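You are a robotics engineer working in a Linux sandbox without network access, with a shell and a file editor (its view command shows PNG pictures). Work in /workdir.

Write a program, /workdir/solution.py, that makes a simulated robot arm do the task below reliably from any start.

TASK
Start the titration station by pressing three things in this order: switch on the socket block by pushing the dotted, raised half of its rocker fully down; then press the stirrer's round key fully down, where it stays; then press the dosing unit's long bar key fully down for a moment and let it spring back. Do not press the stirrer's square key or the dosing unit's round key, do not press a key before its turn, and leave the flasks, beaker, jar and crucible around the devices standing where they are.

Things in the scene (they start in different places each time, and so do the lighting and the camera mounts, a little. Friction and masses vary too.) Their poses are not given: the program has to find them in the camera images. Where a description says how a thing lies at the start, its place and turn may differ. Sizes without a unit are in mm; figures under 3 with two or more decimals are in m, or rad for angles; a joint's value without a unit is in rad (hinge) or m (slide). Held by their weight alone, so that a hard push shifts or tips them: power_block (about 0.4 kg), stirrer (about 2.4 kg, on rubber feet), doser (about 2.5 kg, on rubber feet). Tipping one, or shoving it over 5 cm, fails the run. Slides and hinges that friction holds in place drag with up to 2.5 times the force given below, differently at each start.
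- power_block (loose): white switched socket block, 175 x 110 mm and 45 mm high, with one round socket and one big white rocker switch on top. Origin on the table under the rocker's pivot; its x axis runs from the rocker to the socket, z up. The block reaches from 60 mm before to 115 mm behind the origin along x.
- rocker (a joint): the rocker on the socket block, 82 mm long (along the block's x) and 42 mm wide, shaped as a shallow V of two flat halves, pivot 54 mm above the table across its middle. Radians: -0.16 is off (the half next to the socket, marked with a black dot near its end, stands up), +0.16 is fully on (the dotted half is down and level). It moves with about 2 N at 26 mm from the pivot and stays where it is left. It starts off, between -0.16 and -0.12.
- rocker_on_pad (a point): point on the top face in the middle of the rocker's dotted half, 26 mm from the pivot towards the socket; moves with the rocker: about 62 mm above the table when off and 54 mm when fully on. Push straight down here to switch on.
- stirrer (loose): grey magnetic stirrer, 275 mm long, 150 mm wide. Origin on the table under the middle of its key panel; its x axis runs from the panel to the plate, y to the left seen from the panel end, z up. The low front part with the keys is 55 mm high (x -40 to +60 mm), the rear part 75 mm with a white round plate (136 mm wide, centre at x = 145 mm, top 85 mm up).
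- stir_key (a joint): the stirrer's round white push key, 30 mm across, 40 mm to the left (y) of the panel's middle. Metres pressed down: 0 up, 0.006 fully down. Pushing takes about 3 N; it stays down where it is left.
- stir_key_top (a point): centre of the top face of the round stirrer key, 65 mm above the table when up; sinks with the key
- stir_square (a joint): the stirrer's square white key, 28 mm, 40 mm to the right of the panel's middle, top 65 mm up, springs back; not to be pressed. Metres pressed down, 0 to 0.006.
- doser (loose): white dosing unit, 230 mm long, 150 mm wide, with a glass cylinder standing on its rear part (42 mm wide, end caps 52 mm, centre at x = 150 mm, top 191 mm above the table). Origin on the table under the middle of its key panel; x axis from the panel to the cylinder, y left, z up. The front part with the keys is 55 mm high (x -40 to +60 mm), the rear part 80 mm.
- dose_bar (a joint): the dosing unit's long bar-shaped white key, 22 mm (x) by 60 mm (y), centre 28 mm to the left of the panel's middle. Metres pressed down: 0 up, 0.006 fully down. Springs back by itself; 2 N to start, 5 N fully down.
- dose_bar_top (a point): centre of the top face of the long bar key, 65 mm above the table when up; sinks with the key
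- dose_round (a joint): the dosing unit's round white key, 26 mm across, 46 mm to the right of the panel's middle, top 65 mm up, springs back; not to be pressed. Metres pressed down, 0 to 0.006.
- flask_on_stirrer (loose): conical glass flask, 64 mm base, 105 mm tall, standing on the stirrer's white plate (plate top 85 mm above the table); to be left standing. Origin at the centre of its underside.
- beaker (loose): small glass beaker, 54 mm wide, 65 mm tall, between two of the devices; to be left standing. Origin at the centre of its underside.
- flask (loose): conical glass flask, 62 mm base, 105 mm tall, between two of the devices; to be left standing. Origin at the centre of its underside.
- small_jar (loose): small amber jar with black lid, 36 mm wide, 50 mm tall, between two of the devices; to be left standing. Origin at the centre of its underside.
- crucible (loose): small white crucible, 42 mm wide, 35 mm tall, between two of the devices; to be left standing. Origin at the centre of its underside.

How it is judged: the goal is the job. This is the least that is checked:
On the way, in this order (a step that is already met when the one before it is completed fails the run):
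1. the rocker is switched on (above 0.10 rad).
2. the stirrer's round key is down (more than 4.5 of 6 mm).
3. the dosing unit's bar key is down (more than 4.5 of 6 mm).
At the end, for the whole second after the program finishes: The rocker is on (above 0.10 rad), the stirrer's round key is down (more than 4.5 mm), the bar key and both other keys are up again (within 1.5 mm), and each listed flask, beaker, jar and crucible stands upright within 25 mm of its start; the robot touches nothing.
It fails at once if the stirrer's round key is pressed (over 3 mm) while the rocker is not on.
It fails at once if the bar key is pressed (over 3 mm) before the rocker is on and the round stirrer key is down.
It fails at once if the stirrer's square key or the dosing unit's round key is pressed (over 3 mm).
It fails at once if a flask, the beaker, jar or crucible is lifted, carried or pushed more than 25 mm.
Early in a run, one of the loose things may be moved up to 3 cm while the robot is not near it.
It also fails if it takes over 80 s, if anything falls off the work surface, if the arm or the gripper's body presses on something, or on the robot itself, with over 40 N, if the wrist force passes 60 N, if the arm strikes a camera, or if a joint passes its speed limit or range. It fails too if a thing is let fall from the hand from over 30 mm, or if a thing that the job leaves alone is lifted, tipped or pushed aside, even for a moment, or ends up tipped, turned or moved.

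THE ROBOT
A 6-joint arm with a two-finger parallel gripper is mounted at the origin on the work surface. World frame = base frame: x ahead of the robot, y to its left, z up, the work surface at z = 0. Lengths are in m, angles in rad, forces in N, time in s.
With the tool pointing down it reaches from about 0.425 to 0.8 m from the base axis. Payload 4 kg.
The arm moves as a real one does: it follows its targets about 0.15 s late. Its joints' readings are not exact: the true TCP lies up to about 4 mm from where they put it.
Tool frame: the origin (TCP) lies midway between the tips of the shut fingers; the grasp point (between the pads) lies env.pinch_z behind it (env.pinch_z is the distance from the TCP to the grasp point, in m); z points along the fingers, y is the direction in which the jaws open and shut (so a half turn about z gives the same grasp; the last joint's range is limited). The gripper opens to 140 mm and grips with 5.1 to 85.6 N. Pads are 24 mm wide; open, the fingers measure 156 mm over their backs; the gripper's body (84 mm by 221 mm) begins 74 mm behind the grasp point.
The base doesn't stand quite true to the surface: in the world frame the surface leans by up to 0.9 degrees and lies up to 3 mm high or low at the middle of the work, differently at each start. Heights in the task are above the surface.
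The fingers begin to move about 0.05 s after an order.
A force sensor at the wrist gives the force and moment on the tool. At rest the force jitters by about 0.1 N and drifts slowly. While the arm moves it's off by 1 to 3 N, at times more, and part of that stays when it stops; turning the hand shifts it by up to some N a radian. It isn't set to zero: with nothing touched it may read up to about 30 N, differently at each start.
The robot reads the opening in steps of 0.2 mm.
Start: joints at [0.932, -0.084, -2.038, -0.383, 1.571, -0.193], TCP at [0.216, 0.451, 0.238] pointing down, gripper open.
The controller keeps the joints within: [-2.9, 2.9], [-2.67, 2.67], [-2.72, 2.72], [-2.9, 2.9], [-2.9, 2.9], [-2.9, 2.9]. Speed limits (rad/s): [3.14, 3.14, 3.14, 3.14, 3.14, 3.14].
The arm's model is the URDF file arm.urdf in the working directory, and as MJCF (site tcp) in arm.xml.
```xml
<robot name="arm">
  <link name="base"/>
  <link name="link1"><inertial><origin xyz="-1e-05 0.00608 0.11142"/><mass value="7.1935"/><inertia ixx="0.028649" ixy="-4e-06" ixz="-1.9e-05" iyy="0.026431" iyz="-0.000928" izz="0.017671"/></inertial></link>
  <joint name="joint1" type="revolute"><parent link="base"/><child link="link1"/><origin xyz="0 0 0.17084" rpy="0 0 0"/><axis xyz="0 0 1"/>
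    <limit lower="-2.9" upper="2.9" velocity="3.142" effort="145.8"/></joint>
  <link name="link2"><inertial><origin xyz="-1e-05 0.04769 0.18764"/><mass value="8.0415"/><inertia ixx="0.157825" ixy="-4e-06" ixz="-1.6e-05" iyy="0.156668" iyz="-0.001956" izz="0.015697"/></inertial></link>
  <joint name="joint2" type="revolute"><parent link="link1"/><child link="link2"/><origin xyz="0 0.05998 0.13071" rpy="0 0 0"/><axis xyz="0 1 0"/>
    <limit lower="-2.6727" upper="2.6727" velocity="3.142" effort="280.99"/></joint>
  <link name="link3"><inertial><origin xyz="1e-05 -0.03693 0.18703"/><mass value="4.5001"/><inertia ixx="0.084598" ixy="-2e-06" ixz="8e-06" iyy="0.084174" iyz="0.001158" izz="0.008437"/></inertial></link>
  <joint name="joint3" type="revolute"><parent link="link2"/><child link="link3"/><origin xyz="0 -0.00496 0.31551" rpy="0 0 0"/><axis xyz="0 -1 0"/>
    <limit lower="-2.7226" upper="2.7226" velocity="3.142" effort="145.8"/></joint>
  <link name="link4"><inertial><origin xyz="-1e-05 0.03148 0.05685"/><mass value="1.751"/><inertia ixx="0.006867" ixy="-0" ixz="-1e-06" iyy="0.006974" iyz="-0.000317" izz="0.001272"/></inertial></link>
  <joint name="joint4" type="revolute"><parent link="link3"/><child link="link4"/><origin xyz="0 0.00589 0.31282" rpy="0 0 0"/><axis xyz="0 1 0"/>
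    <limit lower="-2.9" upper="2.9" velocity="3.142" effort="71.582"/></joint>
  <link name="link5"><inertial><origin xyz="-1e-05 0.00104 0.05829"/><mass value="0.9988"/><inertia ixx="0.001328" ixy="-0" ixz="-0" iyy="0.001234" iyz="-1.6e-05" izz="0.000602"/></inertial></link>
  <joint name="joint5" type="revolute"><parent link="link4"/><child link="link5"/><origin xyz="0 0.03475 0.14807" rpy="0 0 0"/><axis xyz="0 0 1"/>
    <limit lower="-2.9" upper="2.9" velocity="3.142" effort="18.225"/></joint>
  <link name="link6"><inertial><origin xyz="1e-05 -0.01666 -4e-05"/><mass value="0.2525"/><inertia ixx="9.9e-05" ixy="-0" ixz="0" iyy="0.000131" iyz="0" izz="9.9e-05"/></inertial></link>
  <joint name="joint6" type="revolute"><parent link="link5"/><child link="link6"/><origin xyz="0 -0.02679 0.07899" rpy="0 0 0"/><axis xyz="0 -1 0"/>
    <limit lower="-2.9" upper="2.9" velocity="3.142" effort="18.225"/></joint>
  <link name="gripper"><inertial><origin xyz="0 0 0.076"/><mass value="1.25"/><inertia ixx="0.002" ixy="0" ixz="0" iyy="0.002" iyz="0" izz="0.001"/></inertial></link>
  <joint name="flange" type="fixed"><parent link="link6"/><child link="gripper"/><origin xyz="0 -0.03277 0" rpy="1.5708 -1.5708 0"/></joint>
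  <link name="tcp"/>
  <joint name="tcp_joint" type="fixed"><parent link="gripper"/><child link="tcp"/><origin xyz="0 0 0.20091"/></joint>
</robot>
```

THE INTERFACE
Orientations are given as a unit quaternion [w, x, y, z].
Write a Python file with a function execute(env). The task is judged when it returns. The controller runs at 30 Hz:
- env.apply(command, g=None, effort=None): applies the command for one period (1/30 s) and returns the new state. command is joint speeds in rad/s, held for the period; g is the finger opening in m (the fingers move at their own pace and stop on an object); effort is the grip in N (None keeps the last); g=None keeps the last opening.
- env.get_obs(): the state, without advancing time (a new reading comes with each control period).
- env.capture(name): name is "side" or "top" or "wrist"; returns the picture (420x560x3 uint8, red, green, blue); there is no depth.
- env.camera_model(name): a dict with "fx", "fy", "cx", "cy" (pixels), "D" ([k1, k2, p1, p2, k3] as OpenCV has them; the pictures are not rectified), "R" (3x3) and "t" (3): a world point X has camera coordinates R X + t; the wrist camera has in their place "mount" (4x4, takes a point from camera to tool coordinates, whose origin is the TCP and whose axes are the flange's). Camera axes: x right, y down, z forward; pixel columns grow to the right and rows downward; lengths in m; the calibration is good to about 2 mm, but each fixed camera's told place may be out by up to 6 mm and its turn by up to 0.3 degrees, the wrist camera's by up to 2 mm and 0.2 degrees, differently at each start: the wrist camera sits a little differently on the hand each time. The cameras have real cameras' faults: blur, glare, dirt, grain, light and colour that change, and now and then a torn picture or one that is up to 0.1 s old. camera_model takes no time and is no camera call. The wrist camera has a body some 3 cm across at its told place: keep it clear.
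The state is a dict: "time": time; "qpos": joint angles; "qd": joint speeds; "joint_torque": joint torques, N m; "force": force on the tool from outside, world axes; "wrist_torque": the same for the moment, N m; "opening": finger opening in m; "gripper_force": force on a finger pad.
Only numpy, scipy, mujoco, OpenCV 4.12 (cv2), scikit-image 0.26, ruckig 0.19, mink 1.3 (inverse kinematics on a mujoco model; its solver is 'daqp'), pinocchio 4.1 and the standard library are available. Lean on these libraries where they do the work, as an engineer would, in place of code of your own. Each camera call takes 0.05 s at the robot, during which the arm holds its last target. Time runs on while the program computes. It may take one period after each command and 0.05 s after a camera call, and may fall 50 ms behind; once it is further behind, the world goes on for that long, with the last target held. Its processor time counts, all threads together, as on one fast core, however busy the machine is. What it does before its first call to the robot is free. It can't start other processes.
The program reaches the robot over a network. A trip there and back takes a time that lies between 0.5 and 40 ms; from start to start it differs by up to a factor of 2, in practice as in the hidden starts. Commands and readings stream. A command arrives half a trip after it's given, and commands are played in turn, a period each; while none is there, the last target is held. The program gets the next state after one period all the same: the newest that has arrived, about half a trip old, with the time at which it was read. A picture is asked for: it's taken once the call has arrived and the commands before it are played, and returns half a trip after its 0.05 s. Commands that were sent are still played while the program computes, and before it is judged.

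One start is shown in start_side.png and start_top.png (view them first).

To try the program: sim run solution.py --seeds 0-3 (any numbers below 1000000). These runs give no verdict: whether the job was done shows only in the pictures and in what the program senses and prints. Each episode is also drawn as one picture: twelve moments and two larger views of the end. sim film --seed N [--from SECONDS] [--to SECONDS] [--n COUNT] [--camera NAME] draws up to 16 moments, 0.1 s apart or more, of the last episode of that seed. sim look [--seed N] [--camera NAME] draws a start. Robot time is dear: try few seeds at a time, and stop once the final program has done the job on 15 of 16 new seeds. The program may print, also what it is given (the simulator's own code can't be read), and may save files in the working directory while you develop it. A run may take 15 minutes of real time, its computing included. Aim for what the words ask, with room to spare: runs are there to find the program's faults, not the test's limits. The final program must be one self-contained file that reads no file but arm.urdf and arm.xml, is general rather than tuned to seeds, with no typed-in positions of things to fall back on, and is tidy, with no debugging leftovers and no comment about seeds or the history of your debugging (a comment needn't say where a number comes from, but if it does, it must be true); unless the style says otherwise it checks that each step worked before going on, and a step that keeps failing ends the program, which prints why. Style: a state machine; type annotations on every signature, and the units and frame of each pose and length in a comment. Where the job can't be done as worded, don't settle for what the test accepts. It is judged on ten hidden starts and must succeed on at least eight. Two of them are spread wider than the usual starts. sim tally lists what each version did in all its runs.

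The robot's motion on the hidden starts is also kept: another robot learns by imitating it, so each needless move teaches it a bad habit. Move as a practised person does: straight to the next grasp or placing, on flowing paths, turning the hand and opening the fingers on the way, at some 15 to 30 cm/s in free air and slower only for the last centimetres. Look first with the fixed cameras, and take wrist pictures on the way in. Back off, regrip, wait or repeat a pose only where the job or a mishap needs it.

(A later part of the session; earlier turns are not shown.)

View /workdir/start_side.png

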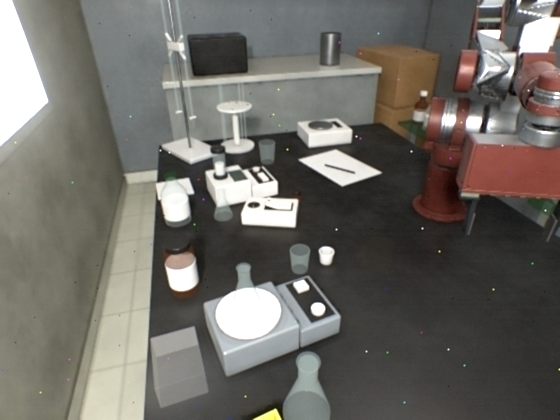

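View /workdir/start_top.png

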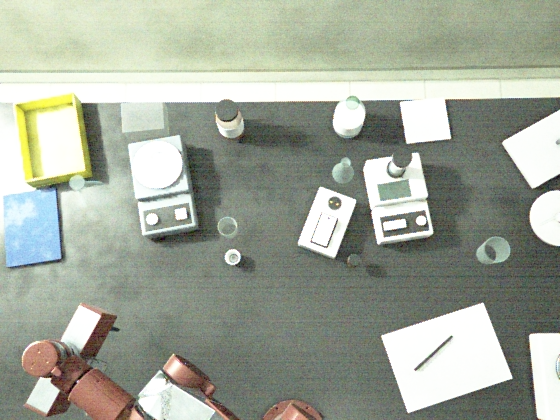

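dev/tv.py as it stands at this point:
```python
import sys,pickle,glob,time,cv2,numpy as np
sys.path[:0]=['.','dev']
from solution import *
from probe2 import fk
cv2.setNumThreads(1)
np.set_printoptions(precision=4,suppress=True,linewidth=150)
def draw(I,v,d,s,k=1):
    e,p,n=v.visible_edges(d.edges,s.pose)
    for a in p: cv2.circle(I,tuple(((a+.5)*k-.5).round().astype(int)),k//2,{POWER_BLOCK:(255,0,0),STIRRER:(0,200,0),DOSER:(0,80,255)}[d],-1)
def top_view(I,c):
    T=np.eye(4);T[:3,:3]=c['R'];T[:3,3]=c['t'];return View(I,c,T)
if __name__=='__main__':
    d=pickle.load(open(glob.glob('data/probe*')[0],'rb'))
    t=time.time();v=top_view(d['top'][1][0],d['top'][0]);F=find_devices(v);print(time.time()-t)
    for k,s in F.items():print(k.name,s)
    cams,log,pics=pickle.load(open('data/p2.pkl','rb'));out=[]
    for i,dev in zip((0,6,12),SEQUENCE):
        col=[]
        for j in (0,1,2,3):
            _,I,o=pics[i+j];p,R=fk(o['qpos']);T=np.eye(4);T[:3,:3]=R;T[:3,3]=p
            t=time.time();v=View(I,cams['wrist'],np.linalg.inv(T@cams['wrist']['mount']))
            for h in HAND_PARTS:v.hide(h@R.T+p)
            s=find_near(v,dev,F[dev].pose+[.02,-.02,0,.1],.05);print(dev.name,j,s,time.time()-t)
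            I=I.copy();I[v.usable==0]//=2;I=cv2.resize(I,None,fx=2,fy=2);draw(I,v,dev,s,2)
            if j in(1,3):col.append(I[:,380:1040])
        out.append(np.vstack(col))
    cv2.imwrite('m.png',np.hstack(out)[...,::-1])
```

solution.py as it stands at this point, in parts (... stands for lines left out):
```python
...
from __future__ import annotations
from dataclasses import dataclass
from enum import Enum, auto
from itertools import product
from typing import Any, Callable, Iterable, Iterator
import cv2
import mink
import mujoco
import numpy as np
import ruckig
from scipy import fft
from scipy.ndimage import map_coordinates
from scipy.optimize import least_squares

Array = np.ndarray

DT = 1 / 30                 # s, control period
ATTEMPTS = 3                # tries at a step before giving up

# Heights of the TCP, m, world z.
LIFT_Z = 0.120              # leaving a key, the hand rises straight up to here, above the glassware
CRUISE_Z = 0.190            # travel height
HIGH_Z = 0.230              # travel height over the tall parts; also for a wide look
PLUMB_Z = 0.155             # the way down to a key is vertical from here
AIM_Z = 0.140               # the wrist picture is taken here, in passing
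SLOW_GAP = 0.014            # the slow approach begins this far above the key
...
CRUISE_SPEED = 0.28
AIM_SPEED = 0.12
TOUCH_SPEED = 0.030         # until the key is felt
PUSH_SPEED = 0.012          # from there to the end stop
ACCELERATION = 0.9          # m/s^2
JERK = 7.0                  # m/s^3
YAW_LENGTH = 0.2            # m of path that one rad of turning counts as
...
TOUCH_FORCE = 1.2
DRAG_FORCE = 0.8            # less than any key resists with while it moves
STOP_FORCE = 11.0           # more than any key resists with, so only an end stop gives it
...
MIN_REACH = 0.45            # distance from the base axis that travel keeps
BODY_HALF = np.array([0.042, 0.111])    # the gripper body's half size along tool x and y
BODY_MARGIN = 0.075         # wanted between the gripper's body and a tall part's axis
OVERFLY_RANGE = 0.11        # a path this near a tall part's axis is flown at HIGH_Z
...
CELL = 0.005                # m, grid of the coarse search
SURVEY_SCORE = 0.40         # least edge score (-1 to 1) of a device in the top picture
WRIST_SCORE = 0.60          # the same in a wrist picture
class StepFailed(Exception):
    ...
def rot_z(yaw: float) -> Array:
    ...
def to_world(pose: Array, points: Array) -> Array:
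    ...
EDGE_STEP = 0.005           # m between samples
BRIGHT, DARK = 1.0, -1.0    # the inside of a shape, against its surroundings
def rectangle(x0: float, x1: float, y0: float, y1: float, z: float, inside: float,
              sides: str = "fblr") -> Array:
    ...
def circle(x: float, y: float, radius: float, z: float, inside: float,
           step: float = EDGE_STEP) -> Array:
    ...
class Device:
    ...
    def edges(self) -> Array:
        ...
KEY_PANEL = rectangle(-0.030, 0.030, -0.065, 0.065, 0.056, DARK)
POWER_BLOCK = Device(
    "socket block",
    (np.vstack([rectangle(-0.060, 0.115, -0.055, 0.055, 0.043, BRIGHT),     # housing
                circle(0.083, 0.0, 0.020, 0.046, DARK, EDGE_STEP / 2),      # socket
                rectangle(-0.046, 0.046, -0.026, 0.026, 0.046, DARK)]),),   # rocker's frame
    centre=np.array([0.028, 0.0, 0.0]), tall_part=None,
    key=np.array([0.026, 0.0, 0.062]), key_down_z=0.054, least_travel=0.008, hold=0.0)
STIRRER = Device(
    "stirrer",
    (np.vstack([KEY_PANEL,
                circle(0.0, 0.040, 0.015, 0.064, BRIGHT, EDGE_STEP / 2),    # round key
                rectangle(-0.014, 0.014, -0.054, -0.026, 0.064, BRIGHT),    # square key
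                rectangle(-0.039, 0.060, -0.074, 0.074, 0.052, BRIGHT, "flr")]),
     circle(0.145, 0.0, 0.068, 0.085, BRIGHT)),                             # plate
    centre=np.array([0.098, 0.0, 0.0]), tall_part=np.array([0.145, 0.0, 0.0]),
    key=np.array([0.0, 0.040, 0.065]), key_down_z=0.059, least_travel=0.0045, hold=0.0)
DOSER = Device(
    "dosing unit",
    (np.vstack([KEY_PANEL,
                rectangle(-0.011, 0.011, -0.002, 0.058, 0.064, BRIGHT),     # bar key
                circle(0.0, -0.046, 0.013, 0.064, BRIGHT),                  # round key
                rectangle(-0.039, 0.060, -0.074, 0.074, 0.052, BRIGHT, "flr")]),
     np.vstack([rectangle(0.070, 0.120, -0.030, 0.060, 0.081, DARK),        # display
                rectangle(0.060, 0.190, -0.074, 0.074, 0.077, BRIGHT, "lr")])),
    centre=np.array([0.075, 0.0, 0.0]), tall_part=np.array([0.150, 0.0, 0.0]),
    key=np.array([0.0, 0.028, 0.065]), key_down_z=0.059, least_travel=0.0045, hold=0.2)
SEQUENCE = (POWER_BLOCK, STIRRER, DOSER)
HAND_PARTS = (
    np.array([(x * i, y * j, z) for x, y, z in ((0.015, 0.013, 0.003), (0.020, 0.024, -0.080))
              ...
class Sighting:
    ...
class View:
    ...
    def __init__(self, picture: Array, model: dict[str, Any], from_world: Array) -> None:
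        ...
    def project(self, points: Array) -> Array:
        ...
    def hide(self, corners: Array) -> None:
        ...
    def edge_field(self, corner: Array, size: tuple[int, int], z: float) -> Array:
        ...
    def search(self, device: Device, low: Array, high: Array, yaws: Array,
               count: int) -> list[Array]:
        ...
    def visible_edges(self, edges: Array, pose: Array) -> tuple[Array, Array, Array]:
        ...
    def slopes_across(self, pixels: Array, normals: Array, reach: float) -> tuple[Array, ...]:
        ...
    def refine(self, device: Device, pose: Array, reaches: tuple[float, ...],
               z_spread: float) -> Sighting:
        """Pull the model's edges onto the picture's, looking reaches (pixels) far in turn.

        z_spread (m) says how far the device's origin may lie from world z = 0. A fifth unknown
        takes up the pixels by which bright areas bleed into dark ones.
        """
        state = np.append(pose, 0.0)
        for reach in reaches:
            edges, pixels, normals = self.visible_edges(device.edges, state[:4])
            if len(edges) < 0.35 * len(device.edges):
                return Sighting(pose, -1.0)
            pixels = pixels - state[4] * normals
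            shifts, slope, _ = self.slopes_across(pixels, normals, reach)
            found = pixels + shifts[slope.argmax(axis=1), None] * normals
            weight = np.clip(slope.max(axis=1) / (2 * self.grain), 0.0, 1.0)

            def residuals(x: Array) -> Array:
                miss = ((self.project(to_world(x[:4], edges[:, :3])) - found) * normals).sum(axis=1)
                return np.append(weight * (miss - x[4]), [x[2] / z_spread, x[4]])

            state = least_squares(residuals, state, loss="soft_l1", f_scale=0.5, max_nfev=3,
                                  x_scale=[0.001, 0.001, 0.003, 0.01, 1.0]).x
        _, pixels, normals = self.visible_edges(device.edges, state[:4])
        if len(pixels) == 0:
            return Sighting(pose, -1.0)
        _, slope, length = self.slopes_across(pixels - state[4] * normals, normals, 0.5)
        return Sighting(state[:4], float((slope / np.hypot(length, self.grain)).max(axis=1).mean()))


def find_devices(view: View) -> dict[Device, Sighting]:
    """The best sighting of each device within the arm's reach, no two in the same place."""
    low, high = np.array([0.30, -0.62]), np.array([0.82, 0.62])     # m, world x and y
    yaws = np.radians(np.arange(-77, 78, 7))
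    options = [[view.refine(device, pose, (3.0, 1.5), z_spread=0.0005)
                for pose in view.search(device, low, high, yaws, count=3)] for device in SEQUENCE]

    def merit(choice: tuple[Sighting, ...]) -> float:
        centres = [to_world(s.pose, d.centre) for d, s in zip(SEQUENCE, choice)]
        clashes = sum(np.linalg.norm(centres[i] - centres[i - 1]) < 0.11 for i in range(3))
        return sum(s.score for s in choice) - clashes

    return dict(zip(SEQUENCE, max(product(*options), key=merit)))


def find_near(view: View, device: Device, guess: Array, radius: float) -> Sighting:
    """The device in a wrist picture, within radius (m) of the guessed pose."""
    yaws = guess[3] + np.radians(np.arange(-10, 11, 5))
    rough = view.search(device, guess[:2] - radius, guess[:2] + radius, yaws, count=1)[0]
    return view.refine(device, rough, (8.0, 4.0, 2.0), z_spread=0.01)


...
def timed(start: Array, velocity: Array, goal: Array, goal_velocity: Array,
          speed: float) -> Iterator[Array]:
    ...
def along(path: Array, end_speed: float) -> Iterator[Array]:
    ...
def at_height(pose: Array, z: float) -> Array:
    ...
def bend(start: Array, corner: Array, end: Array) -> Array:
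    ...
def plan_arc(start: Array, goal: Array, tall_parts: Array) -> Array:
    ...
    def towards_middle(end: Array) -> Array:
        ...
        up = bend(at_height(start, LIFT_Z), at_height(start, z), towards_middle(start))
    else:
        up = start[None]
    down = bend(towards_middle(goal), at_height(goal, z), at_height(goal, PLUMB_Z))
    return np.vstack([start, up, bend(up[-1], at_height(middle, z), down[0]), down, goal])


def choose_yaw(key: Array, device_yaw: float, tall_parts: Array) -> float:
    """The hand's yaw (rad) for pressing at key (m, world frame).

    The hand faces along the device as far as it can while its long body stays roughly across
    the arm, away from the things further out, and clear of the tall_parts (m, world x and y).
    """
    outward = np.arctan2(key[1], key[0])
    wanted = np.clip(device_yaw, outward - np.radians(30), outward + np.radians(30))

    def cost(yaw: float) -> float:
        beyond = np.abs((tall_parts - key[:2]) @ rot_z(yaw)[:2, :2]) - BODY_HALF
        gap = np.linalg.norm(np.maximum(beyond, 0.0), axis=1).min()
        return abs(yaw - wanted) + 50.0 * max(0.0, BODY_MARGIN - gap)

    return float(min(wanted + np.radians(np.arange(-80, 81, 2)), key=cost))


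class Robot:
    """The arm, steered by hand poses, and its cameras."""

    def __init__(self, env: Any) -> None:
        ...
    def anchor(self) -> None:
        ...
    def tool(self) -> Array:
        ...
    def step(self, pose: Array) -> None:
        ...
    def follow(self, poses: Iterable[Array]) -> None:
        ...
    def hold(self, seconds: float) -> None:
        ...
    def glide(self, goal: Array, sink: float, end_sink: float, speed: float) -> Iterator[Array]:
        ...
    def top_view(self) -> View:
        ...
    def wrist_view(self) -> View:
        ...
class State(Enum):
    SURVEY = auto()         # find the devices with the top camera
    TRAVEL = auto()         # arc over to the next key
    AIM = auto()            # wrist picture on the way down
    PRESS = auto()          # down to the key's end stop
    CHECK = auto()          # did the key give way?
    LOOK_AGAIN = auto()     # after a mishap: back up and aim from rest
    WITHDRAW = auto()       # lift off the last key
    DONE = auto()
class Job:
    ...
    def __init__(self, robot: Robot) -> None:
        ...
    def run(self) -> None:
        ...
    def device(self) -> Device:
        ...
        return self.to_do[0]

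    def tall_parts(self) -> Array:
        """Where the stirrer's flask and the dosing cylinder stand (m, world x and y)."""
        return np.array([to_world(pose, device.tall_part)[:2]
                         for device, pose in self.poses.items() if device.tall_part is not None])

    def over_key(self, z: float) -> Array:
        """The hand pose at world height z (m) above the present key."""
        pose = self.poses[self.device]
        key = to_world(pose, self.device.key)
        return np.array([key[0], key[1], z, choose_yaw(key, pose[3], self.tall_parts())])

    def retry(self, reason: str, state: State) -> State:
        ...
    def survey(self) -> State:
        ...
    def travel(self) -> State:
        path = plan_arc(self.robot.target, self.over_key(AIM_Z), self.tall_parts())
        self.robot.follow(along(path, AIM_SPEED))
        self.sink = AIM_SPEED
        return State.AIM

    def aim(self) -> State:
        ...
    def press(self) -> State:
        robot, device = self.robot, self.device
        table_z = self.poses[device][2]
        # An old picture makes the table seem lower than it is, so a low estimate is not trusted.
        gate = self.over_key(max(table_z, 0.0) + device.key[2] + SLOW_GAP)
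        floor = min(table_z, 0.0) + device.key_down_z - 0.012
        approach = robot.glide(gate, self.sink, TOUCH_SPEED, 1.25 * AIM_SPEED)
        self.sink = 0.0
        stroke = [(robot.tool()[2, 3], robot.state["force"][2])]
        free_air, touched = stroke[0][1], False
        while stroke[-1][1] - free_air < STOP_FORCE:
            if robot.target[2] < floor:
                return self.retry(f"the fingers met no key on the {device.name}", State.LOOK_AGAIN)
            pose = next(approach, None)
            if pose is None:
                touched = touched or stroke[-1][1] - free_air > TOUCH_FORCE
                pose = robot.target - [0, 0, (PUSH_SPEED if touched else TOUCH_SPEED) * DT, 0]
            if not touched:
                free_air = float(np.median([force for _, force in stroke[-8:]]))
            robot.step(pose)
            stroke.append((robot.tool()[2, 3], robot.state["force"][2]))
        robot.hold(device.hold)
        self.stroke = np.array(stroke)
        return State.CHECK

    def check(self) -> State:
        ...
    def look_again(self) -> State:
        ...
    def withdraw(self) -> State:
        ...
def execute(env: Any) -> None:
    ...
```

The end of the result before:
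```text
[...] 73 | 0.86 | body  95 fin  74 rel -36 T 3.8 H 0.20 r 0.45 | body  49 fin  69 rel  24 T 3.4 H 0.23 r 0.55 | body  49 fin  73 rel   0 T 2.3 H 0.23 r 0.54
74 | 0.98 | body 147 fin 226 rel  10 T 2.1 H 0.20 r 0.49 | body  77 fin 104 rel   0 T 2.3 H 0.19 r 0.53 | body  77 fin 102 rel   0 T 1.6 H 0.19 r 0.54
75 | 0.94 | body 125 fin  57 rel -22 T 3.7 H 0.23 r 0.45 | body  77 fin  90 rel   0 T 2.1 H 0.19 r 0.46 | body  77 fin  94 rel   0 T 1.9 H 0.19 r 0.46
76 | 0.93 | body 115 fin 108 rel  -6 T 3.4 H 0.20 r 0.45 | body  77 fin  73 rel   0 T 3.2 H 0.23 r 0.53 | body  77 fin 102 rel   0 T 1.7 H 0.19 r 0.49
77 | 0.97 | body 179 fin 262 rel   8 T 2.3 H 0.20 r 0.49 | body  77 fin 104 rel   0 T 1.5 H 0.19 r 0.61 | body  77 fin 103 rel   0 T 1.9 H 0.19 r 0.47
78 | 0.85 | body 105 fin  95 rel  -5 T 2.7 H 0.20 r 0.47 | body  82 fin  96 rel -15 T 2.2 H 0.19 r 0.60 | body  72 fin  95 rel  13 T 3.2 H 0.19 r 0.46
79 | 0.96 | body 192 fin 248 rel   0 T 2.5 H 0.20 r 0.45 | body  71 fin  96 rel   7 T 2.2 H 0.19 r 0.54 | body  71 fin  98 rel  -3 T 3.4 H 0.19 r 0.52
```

```bash
cd /workdir; python - <<'E'
s=open('solution.py').read()
a=s.index('''            pixels = pixels - state[4] * normals
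''');b=s.index("        _, pixels, normals = self.visible_edges(device.edges, state[:4])")
s=s[:a]+'''            shifts, slope, _ = self.slopes_across(pixels - state[4] * normals, normals, reach)
            strength = np.clip(slope.max(axis=1) / (2 * self.grain), 0.0, 1.0)
            # Robust linear fit; the last two rows pull the height and the bleed towards zero.
            moved = [self.project(to_world(state[:4] + nudge, edges[:, :3])) - pixels
                     for nudge in 1e-5 * np.eye(4)]
            jacobian = np.column_stack([*(np.array(moved) * normals).sum(axis=2) / 1e-5,
                                        -np.ones(len(edges))])
            prior = np.array([[0, 0, 1 / z_spread, 0, 0], [0, 0, 0, 0, 1.0]])
            miss, change = shifts[slope.argmax(axis=1)], np.zeros(5)
            for scale in np.geomspace(reach, 0.7, 5):
                weight = strength / np.hypot(1.0, (miss - jacobian @ change) / scale)
                change = np.linalg.lstsq(np.vstack([weight[:, None] * jacobian, prior]),
                                         np.append(weight * miss, -prior @ state))[0]
            state = state + change
'''+s[b:]
s=s.replace("from scipy.optimize import least_squares\n","")
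s=s.replace("(8.0, 4.0, 2.0)","(8.0, 6.0, 3.0, 2.0)").replace("(3.0, 1.5), z_spread=0.0005","(3.0, 2.0, 1.5), z_spread=0.0002")
a=s.index("def choose_yaw");b=s.index("    def cost(yaw")
s=s[:a]+'''def choose_yaw(key: Array, wanted: float, span: float, tall_parts: Array) -> float:
    """The hand's yaw (rad), within span of wanted, for pressing at key (m, world frame).

    It is turned away from wanted only to keep the gripper's long body clear of the tall_parts
    (m, world x and y).
    """
'''+s[b:]
s=s.replace("wanted + np.radians(np.arange(-80, 81, 2))","wanted + np.linspace(-span, span, 61)")
a=s.index("    def over_key");b=s.index("    def retry")
s=s[:a]+'''    def key(self) -> Array:
        """The point to press next (m, world frame)."""
        return to_world(self.poses[self.device], self.device.key)

'''+s[b:]
s=s.replace('''        path = plan_arc(self.robot.target, self.over_key(AIM_Z), self.tall_parts())
''','''        key, tall_parts = self.key(), self.tall_parts()
        # Face along the device, but keep the gripper's long body roughly across the arm, so
        # that it does not swing out among the things at the back of the bench.
        outward, leeway = np.arctan2(key[1], key[0]), np.radians(30)
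        wanted = np.clip(self.poses[self.device][3], outward - leeway, outward + leeway)
        yaw = choose_yaw(key, wanted, np.radians(75), tall_parts)
        path = plan_arc(self.robot.target, np.array([key[0], key[1], AIM_Z, yaw]), tall_parts)
''')
s=s.replace('''        table_z = self.poses[device][2]
''','''        key, table_z = self.key(), self.poses[device][2]
        yaw = choose_yaw(key, robot.target[3], np.radians(15), self.tall_parts())
''').replace("self.over_key(max(table_z, 0.0) + device.key[2] + SLOW_GAP)","np.array([key[0], key[1], max(table_z, 0.0) + device.key[2] + SLOW_GAP, yaw])")
open('solution.py','w').write(s)
E
OMP_NUM_THREADS=1 python dev/tv.py | cut -c1-150
cat > dev/tail.py <<'E'


import pickle as _pk, time as _tm
_execute=execute; _fn=find_near; _fd=find_devices
_L={'log':[],'pics':[],'ev':[]}
class _Env:
    def __init__(s,e): s.e=e
    def __getattr__(s,n): return getattr(s.e,n)
    def capture(s,n):
        b=s.e.get_obs();I=s.e.capture(n);_L['pics'].append((n,I,b,s.e.get_obs(),s.e.camera_model(n)));return I
_step=Robot.step
def _st(s,p):
    _step(s,p);_L['log'].append((s.state['time'],*p,*s.tool()[:3,3],*s.state['force']))
Robot.step=_st
def find_near(v,d,g,r):
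    s=_fn(v,d,g,r);_L['ev'].append((d.name,s.pose,s.score,v.from_world,v.usable,g))
    print(f'  {d.name} score {s.score:.2f} corr mm/mrad',np.round((s.pose-g)*1e3,1));return s
def find_devices(v):
    F=_fd(v);print('  survey',[round(s.score,2) for s in F.values()]);return F
_ck=Job.check
def _c(s):
    h,f=s.stroke[::-1].T;d=s.device;a=(h-h[0])/d.least_travel
    drag=np.median(np.interp(np.linspace(.5,1,5),a,f));fr=np.median(np.interp(np.linspace(1.6,2.6,7),a,f))
    i=np.argmax(f<fr+.7)
    print(f'  t {s.robot.state["time"]:.1f} drag {drag-fr:.1f} travel {1e3*(h[i]-h[0]):.1f} stop-pred {1e3*(h[0]-s.poses[d][2]-d.key_down_z):.1f} xyerr',np.round(1e3*(s.robot.tool()[:2,3]-s.key()[:2]),1))
    return _ck(s)
Job.check=_c
def execute(env):
    try:_execute(_Env(env))
    finally:_pk.dump(_L,open(f'data/run_{_tm.time():.2f}.pkl','wb'))
E
cat solution.py dev/tail.py > dev/logged.py; sim run dev/logged.py --seeds 0-2
```

```text
0.5223751068115234
socket block Sighting(pose=array([ 0.5035, -0.2048,  0.    , -0.4427]), score=0.9434946513099108)
stirrer Sighting(pose=array([ 0.6288, -0.064 , -0.    ,  0.2721]), score=0.9944228706972634)
dosing unit Sighting(pose=array([ 0.5685,  0.2049, -0.    , -0.0375]), score=0.9929557755601073)
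socket block 0 Sighting(pose=array([ 0.4986, -0.2092,  0.0006, -0.4359]), score=0.9287323147024015) 0.022684812545776367
socket block 1 Sighting(pose=array([ 0.4982, -0.209 , -0.0014, -0.4377]), score=0.9294760016027183) 0.019234895706176758
socket block 2 Sighting(pose=array([ 0.498 , -0.209 , -0.0016, -0.4385]), score=0.9565681073751103) 0.019178152084350586
socket block 3 Sighting(pose=array([ 0.4979, -0.209 , -0.0016, -0.4393]), score=0.9606783558664055) 0.018417835235595703
stirrer 0 Sighting(pose=array([ 0.6239, -0.0685,  0.0034,  0.2776]), score=0.9882801934284089) 0.0210723876953125
stirrer 1 Sighting(pose=array([ 0.6235, -0.0686,  0.0025,  0.2762]), score=0.988819219130281) 0.03230118751525879
stirrer 2 Sighting(pose=array([ 0.6236, -0.0685,  0.0036,  0.2771]), score=0.9871840090834476) 0.026665210723876953
stirrer 3 Sighting(pose=array([ 0.6238, -0.0687,  0.0046,  0.281 ]), score=0.9801963977025792) 0.0282442569732666
dosing unit 0 Sighting(pose=array([ 0.5633,  0.2004,  0.0036, -0.0345]), score=0.9696336082677623) 0.02727365493774414
dosing unit 1 Sighting(pose=array([ 0.5628,  0.1998,  0.0034, -0.0338]), score=0.940589742280337) 0.033171892166137695
dosing unit 2 Sighting(pose=array([ 0.5623,  0.1998,  0.0038, -0.0351]), score=0.8619727289139041) 0.029976367950439453
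dosing unit 3 Sighting(pose=array([ 0.5609,  0.1997,  0.0048, -0.0374]), score=0.8758047250045887) 0.032501935958862305
seed 0: ran (15.23 s, 0.16 s of it while the program computed)
  peaks (forces smoothed over 0.04 s; joint_speed as a share of its limit): {'wrist_N': 27.02, 'joint_speed': 0.28}
  printed:
      survey [0.94, 0.99, 0.99]
      socket block score 0.92 corr mm/mrad [-5.5 -4.2 -4.1  0.2]
      t 5.7 drag 2.6 travel 12.4 stop-pred 6.4 xyerr [ 5.8 -3.7]
    Pressed the key of the socket block.
      stirrer score 0.99 corr mm/mrad [-5.  -3.8 -0.5 12.1]
      t 9.0 drag 3.5 travel 6.9 stop-pred 4.7 xyerr [ 6.1 -1.2]
    Pressed the key of the stirrer.
      dosing unit score 0.96 corr mm/mrad [-6.7 -4.5 -0.7  3.3]
      t 13.0 drag 3.8 travel 6.4 stop-pred 7.1 xyerr [6.5 1.8]
    Pressed the key of the dosing unit.
seed 1: ran (16.31 s, 0.13 s of it while the program computed)
  peaks (forces smoothed over 0.04 s; joint_speed as a share of its limit): {'wrist_N': 35.44, 'joint_speed': 0.32}
  printed:
      survey [0.99, 0.99, 0.99]
      socket block score 0.99 corr mm/mrad [  6.3 -12.4  -0.2  -5.9]
      t 4.5 drag 3.4 travel 12.1 stop-pred 1.4 xyerr [ 2.7 -0.3]
    Pressed the key of the socket block.
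      stirrer score 0.99 corr mm/mrad [  4.3 -13.3   0.8  -0.8]
      t 8.6 drag 7.2 travel 6.5 stop-pred 1.8 xyerr [ 1.9 -1.5]
    Pressed the key of the stirrer.
      dosing unit score 0.96 corr mm/mrad [  5.4 -11.   -2.9  15. ]
      t 14.1 drag 3.0 travel 6.5 stop-pred 5.5 xyerr [2.2 1.6]
    Pressed the key of the dosing unit.
seed 2: ran (13.61 s, 0.13 s of it while the program computed)
  peaks (forces smoothed over 0.04 s; joint_speed as a share of its limit): {'wrist_N': 35.41, 'joint_speed': 0.4}
  printed:
      survey [0.97, 0.99, 0.99]
      socket block score 0.99 corr mm/mrad [-7.2 -5.   3.7 -4.9]
      t 4.0 drag 2.1 travel 12.0 stop-pred 1.2 xyerr [2.2 1.3]
    Pressed the key of the socket block.
      stirrer score 0.99 corr mm/mrad [-8.8 -4.1 -4.1 -2.8]
      t 8.0 drag 5.1 travel 7.1 stop-pred 4.3 xyerr [ 1.6 -0.4]
    Pressed the key of the stirrer.
      dosing unit score 0.96 corr mm/mrad [-10.3  -5.9  -8.    1.2]
      t 11.4 drag 3.5 travel 6.9 stop-pred 6.2 xyerr [ 1.8 -1.3]
    Pressed the key of the dosing unit.
seed 0 drawn, picture: /workdir/pics/film_5_0.png
seed 1 drawn, picture: /workdir/pics/film_5_1.png
seed 2 drawn, picture: /workdir/pics/film_5_2.png
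3 run
```

```bash
cd /workdir; cat > dev/lg.py <<'E'
import pickle,glob,sys,numpy as np
np.set_printoptions(precision=1,suppress=True,linewidth=170)
L=pickle.load(open(sorted(glob.glob('data/run_*'))[int(sys.argv[1])],'rb'))
A=np.array(L['log']);t0,t1=map(float,sys.argv[2:4])
for p in L['pics']:print(p[0],p[2]['time'],p[3]['time'],p[2]['qpos'].round(4).tolist())
for i,a in enumerate(A):
    if t0<a[0]<t1: print(f'{a[0]:.3f}',a[1:4]*1e3,(a[5:8]-a[1:4])*1e3,a[7].round(4)*1e3,round(np.linalg.norm(a[5:8]-A[i-1,5:8])/max(a[0]-A[i-1,0],1e-3),3),a[8:])
E
python dev/lg.py 0 0 1; python dev/lg.py 1 6.4 9.3; python dev/lg.py 2 0 0
```

View /workdir/pics/film_5_2.png

```text
top 0.0 0.05 [0.9325, -0.0838, -2.038, -0.3786, 1.5708, -0.1925]
top 0.05 0.1 [0.9325, -0.0838, -2.038, -0.3786, 1.5708, -0.1925]
top 0.1 0.15 [0.9325, -0.0838, -2.038, -0.3786, 1.5708, -0.1925]
wrist 2.05 2.1 [0.5125, 0.5127, -1.6023, -0.5427, 1.5702, 0.3696]
wrist 6.4333 6.4917 [-0.3287, -0.0934, -2.334, -0.6788, 1.571, -0.1482]
wrist 9.5917 9.6417 [-0.6728, 0.2065, -2.0366, -0.6716, 1.5703, -0.8329]
0.317 [214.9 450.2 237.4] [-0. -0. -0.] 237.4 771.524 [ -0.2  -3.  -11.4]
0.350 [215.1 450.1 237.3] [-0.3  0.   0.1] 237.4 0.0 [ -0.4  -3.2 -11.7]
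0.383 [215.8 450.  237.1] [-0.8  0.3  0.5] 237.7 0.009 [ -0.5  -3.1 -11.7]
0.417 [217.1 449.8 236.7] [-1.9  0.8  1.3] 238.1 0.017 [ -0.2  -3.  -11.8]
0.450 [219.2 449.5 236.1] [-3.7  1.4  2.3] 238.4 0.015 [ -0.5  -2.7 -11.2]
0.483 [222.  449.  235.2] [-6.1  2.   3.3] 238.5 0.015 [ -0.8  -2.3 -11.3]
0.517 [225.7 448.5 234.1] [-8.8  2.4  4.3] 238.4 0.03 [ -1.2  -3.5 -11.7]
0.550 [230.2 447.8 232.7] [-11.7   3.1   5.6] 238.3 0.047 [ -1.1  -2.6 -10.3]
0.583 [235.5 446.9 231.1] [-14.8   3.7   6.8] 237.9 0.069 [ -0.7  -2.3 -10.2]
0.617 [241.6 446.  229.3] [-17.9   4.1   7.5] 236.9 0.094 [ -1.6  -2.3 -10.8]
0.650 [248.4 444.9 227.3] [-21.2   4.4   7.9] 235.3 0.119 [ -2.2  -2.  -10.9]
0.683 [255.6 443.8 225.3] [-24.1   4.7   8.2] 233.5 0.143 [ -1.   -2.6 -10.7]
0.717 [263.1 442.6 223.1] [-26.3   5.    8.6] 231.7 0.168 [ -0.8  -2.7 -10.6]
0.750 [270.7 441.5 221. ] [-27.9   5.4   8.9] 229.9 0.19 [ -0.7  -3.4 -11.5]
0.783 [278.3 440.3 219. ] [-28.9   5.6   9.1] 228.1 0.208 [ -1.3  -3.5 -10.3]
0.817 [285.8 439.1 216.9] [-29.5   5.7   9.1] 226.1 0.218 [-0.3 -2.8 -9.2]
0.850 [293.4 437.9 215. ] [-30.    5.7   9. ] 223.89999999999998 0.226 [ -0.3  -3.  -11. ]
0.883 [301.  436.7 213. ] [-30.3   5.6   8.7] 221.8 0.231 [  0.9  -3.5 -10.3]
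0.917 [308.6 435.6 211.1] [-30.5   5.6   8.5] 219.6 0.233 [ -0.3  -4.2 -11.2]
0.950 [316.2 434.4 209.3] [-30.7   5.6   8.2] 217.5 0.236 [ -0.5  -2.9 -11. ]
0.983 [323.9 433.2 207.5] [-30.8   5.5   8. ] 215.5 0.237 [-1.1 -2.6 -9.6]
top 0.0 0.05 [0.9325, -0.0838, -2.0472, -0.3786, 1.5708, -0.1925]
top 0.05 0.1 [0.9325, -0.0838, -2.0472, -0.3787, 1.5708, -0.1925]
top 0.1 0.15 [0.9325, -0.0838, -2.0472, -0.3786, 1.5708, -0.1925]
wrist 3.675 3.7333 [-0.556, 0.2708, -1.9429, -0.6536, 1.5702, -0.118]
wrist 7.4333 7.4833 [-0.2013, 0.4016, -1.7548, -0.594, 1.5707, -0.462]
wrist 10.7833 10.8333 [0.2269, 0.3925, -1.7633, -0.5992, 1.5717, 0.2567]
6.433 [ 536.8 -189.3  183.8] [ -6.8 -24.5 -20.8] 163.0 0.268 [  3.1   5.9 -12.8]
6.467 [ 540.1 -182.6  186.4] [ -7.8 -27.  -16.2] 170.2 0.259 [  3.    5.4 -11.8]
6.500 [ 543.5 -175.7  188.2] [ -8.6 -28.9 -11.8] 176.4 0.252 [  2.6   6.  -12.3]
6.533 [ 546.9 -168.8  189.4] [ -9.1 -30.2  -7.9] 181.5 0.243 [  2.8   5.4 -11.3]
6.567 [ 550.4 -161.8  189.9] [ -9.7 -31.1  -4.5] 185.4 0.235 [  3.    5.3 -12.2]
6.600 [ 553.9 -154.8  190. ] [-10.1 -31.6  -1.7] 188.29999999999998 0.232 [  3.8   6.1 -12.4]
6.633 [ 557.3 -147.9  190. ] [-10.4 -31.9   0.4] 190.4 0.231 [  4.1   7.  -12.3]
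6.667 [ 560.8 -140.9  190. ] [-10.8 -31.9   1.7] 191.70000000000002 0.231 [  6.2   6.7 -12.9]
6.700 [ 564.3 -133.9  190. ] [-11.1 -32.    2.6] 192.6 0.231 [  6.1   6.9 -11.9]
6.733 [ 567.7 -126.9  190. ] [-11.2 -31.9   3.3] 193.3 0.235 [  4.1   6.6 -12.2]
6.767 [ 571.2 -119.9  190. ] [-11.2 -31.9   3.8] 193.8 0.234 [  4.6   6.7 -13.3]
6.800 [ 574.7 -112.9  190. ] [-11.4 -31.8   3.9] 193.89999999999998 0.234 [  4.1   6.7 -13.3]
6.833 [ 578.1 -105.9  190. ] [-11.5 -31.8   3.8] 193.8 0.235 [  5.1   6.6 -12.4]
6.867 [581.6 -99.  190. ] [-11.6 -31.7   3.7] 193.70000000000002 0.233 [  4.8   7.4 -11.5]
6.900 [585.1 -92.  190. ] [-11.7 -31.6   3.7] 193.70000000000002 0.235 [  3.7   7.2 -11.1]
6.933 [588.5 -85.  190. ] [-11.7 -31.6   3.7] 193.70000000000002 0.235 [  4.4   7.6 -12.1]
6.967 [592.  -78.  189.7] [-11.7 -31.6   3.9] 193.6 0.235 [  4.5   7.3 -12.9]
7.000 [595.5 -71.  189.2] [-11.6 -31.5   4.4] 193.70000000000002 0.235 [  4.5   7.6 -12.6]
7.033 [598.9 -64.1 188.4] [-11.6 -31.5   5.2] 193.6 0.236 [  5.4   6.2 -12.5]
7.067 [602.3 -57.2 187.1] [-11.4 -31.4   6.4] 193.5 0.235 [  4.1   7.2 -12.2]
7.100 [605.7 -50.3 185.2] [-11.3 -31.2   8. ] 193.20000000000002 0.236 [  5.    8.  -11.8]
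7.133 [609.  -43.6 182.5] [-11.  -30.9  10.2] 192.70000000000002 0.236 [  3.7   7.9 -11.3]
7.167 [612.1 -37.4 178.9] [-10.6 -30.2  12.9] 191.8 0.235 [  4.8   9.1 -10.3]
7.200 [614.8 -32.  174. ] [ -9.9 -28.6  16.4] 190.4 0.236 [  3.9   7.7 -12.1]
7.233 [616.7 -28.2 168. ] [ -8.4 -25.7  20.3] 188.29999999999998 0.236 [  4.6   9.5 -12.7]
7.267 [617.8 -26.1 161.6] [ -6.1 -21.3  24.1] 185.70000000000002 0.232 [  4.    9.2 -12.3]
7.300 [618.1 -25.5 155.6] [ -3.4 -16.1  26.5] 182.10000000000002 0.225 [  5.1   8.7 -12.1]
7.333 [618.1 -25.5 150.5] [ -0.9 -11.1  27.1] 177.6 0.215 [  6.    8.8 -11.9]
7.367 [618.1 -25.5 146. ] [ 0.6 -7.3 26.1] 172.1 0.206 [  5.6   9.6 -12.4]
7.400 [618.1 -25.5 141.8] [ 1.5 -4.9 24.4] 166.2 0.193 [  5.    9.5 -12.1]
7.433 [618.1 -25.5 140. ] [ 1.9 -3.4 20.5] 160.5 0.176 [  4.5   9.2 -13.5]
7.517 [618.  -25.5 136. ] [ 1.8 -1.7 12.6] 148.5 0.146 [  4.7   7.9 -14.9]
7.550 [617.8 -25.7 131.7] [ 2.  -1.2 13.9] 145.5 0.089 [  4.3   8.2 -15.2]
7.583 [617.4 -26.  126.9] [ 3.2 -0.9 17. ] 144.0 0.053 [  4.7   7.9 -14.3]
7.617 [616.9 -26.3 122. ] [ 5.1 -0.8 21. ] 142.9 0.053 [  4.6   7.9 -12.5]
7.650 [616.5 -26.6 117. ] [ 6.7 -0.8 24.3] 141.3 0.063 [  4.6   7.3 -11.3]
7.683 [616.1 -26.9 112. ] [ 7.6 -0.8 26.2] 138.2 0.093 [  4.1   7.3 -11. ]
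7.717 [615.7 -27.2 107. ] [ 7.7 -0.5 26.8] 133.8 0.132 [  4.9   8.1 -12.2]
7.750 [615.3 -27.5 102. ] [ 7.4 -0.1 26.7] 128.70000000000002 0.155 [  3.7   8.1 -12.4]
7.783 [614.9 -27.8  97. ] [ 7.1  0.1 26.3] 123.30000000000001 0.162 [  4.8   8.7 -13.7]
7.817 [614.5 -28.1  92.4] [ 6.9  0.2 25.8] 118.1 0.157 [  4.7   8.5 -13.6]
7.850 [614.  -28.4  88.3] [ 6.9  0.2 24.8] 113.10000000000001 0.152 [  5.    7.8 -12.9]
7.883 [613.6 -28.7  85. ] [ 6.9  0.1 23.2] 108.2 0.148 [  4.6   8.1 -12.3]
7.917 [613.2 -28.9  82.6] [ 6.9  0.2 20.8] 103.4 0.144 [  4.3   9.4 -12.5]
7.950 [612.8 -29.2  81. ] [ 6.7  0.2 17.9] 98.9 0.139 [  4.2   8.  -13.2]
7.983 [612.6 -29.4  79.8] [ 6.2  0.1 14.9] 94.7 0.127 [  3.7   7.3 -14. ]
8.017 [612.6 -29.4  78.7] [ 5.5 -0.1 12.5] 91.2 0.106 [  4.1   7.1 -14.3]
8.050 [612.6 -29.4  77.7] [ 5.1 -0.4 10.8] 88.6 0.081 [  4.2   8.2 -14.8]
8.083 [612.6 -29.4  76.7] [ 5.  -0.7 10. ] 86.7 0.056 [  4.5   8.  -13.9]
8.117 [612.6 -29.4  75.7] [ 5.2 -0.9  9.8] 85.5 0.036 [  4.1   7.8 -13.4]
8.150 [612.6 -29.4  74.7] [ 5.6 -1.  10. ] 84.7 0.027 [  4.1   7.5 -13.1]
8.183 [612.6 -29.4  73.7] [ 5.9 -1.2 10.3] 84.0 0.025 [  4.5   7.7 -12.9]
8.217 [612.6 -29.4  72.7] [ 6.2 -1.2 10.4] 83.2 0.026 [  4.2   7.7 -12.5]
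8.250 [612.6 -29.4  71.7] [ 6.2 -1.3 10.4] 82.19999999999999 0.03 [  4.6   7.1 -12.6]
8.283 [612.6 -29.4  70.7] [ 6.2 -1.3 10.3] 81.10000000000001 0.033 [  4.6   7.6 -13.2]
8.317 [612.6 -29.4  69.7] [ 6.1 -1.2 10.2] 79.9 0.034 [  4.4   7.6 -12.8]
8.350 [612.6 -29.4  68.7] [ 6.  -1.2 10. ] 78.8 0.035 [  3.9   7.  -12.4]
8.383 [612.6 -29.4  67.7] [ 6.  -1.2  9.9] 77.60000000000001 0.033 [  4.1   7.6 -12.8]
8.417 [612.6 -29.4  66.7] [ 5.9 -1.2  9.8] 76.5 0.033 [  4.3   7.6 -12.9]
8.450 [612.6 -29.4  65.7] [ 5.9 -1.2  9.7] 75.5 0.033 [  4.1   7.7 -12.7]
8.483 [612.6 -29.4  64.7] [ 5.9 -1.2  9.7] 74.39999999999999 0.031 [  4.5   7.5 -12.7]
8.517 [612.6 -29.4  63.7] [ 5.9 -1.2  9.6] 73.3 0.032 [  4.2   8.  -13.2]
8.550 [612.6 -29.4  62.7] [ 5.9 -1.2  9.6] 72.3 0.031 [  4.5   7.6 -13.3]
8.583 [612.6 -29.4  61.7] [ 5.8 -1.2  9.5] 71.2 0.033 [  4.6   7.9 -13.5]
8.617 [612.6 -29.4  60.7] [ 5.8 -1.2  9.4] 70.2 0.031 [  4.4   6.8 -13.3]
8.650 [612.6 -29.4  59.7] [ 5.9 -1.2  9.5] 69.2 0.029 [  3.1   7.1 -10.6]
8.683 [612.6 -29.4  59.3] [ 5.9 -1.2  9.1] 68.4 0.024 [ 1.   7.9 -9.7]
8.717 [612.6 -29.4  58.9] [ 6.  -1.2  8.5] 67.5 0.027 [ 1.4  7.8 -8.9]
8.750 [612.6 -29.4  58.5] [ 5.9 -1.2  8. ] 66.5 0.03 [ 2.9  8.1 -9.9]
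8.783 [612.6 -29.4  58.1] [ 5.9 -1.2  7.6] 65.8 0.022 [ 2.9  8.3 -9.9]
8.817 [612.6 -29.4  57.7] [ 5.9 -1.2  7.4] 65.10000000000001 0.018 [  1.9   8.3 -10.2]
8.850 [612.6 -29.4  57.3] [ 5.9 -1.2  7.3] 64.60000000000001 0.016 [  2.    8.1 -10. ]
8.883 [612.6 -29.4  56.9] [ 5.9 -1.2  7.2] 64.10000000000001 0.015 [ 1.9  8.1 -9.9]
8.917 [612.6 -29.4  56.5] [ 5.9 -1.2  7.1] 63.6 0.015 [ 1.9  8.1 -9.4]
8.950 [612.6 -29.4  56.1] [ 6.  -1.2  7.1] 63.3 0.011 [-1.6  8.5 -4.3]
8.983 [612.6 -29.4  55.7] [ 6.1 -1.2  7.5] 63.2 0.003 [-5.4  8.8 -2. ]
9.017 [612.6 -29.4  55.8] [ 6.1 -1.2  7.4] 63.1 0.004 [-10.5   9.6   5.2]
9.050 [612.6 -29.4  56.1] [ 6.2 -1.2  7. ] 63.1 0.002 [-14.    9.8   7.6]
9.083 [612.6 -29.4  56.9] [ 6.4 -1.2  6.2] 63.1 0.007 [-11.5   9.4   6.3]
9.117 [612.6 -29.4  58.5] [ 6.5 -1.2  4.6] 63.1 0.005 [-9.4  9.4  4.9]
9.150 [612.6 -29.4  61.1] [ 6.5 -1.2  2.1] 63.1 0.0 [-8.4  9.4  3.5]
9.183 [612.6 -29.4  64.6] [ 6.4 -1.2 -1.5] 63.2 0.003 [-3.2  8.3 -1.3]
9.217 [612.6 -29.4  69.2] [ 6.2 -1.2 -5.8] 63.4 0.011 [  6.    7.  -11.8]
9.250 [612.6 -29.4  74.8] [  4.9  -1.3 -11.2] 63.6 0.039 [  4.5   6.9 -13.7]
9.283 [612.6 -29.4  81.4] [  3.5  -1.1 -16.8] 64.5 0.05 [  4.2   7.3 -15.5]
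top 0.0 0.05 [0.9327, -0.0792, -2.038, -0.3786, 1.5709, -0.1925]
top 0.05 0.1 [0.9326, -0.0792, -2.0379, -0.3786, 1.5708, -0.1925]
top 0.1 0.15 [0.9326, -0.0792, -2.0379, -0.3786, 1.5709, -0.1925]
wrist 2.5833 2.6333 [-0.0318, 0.1431, -2.0906, -0.6718, 1.57, -0.1849]
wrist 6.3333 6.3917 [-0.5893, 0.0536, -2.1919, -0.6812, 1.5699, -0.3654]
wrist 11.725 11.775 [0.6324, 0.3285, -1.8724, -0.6342, 1.5716, 0.1483]
```

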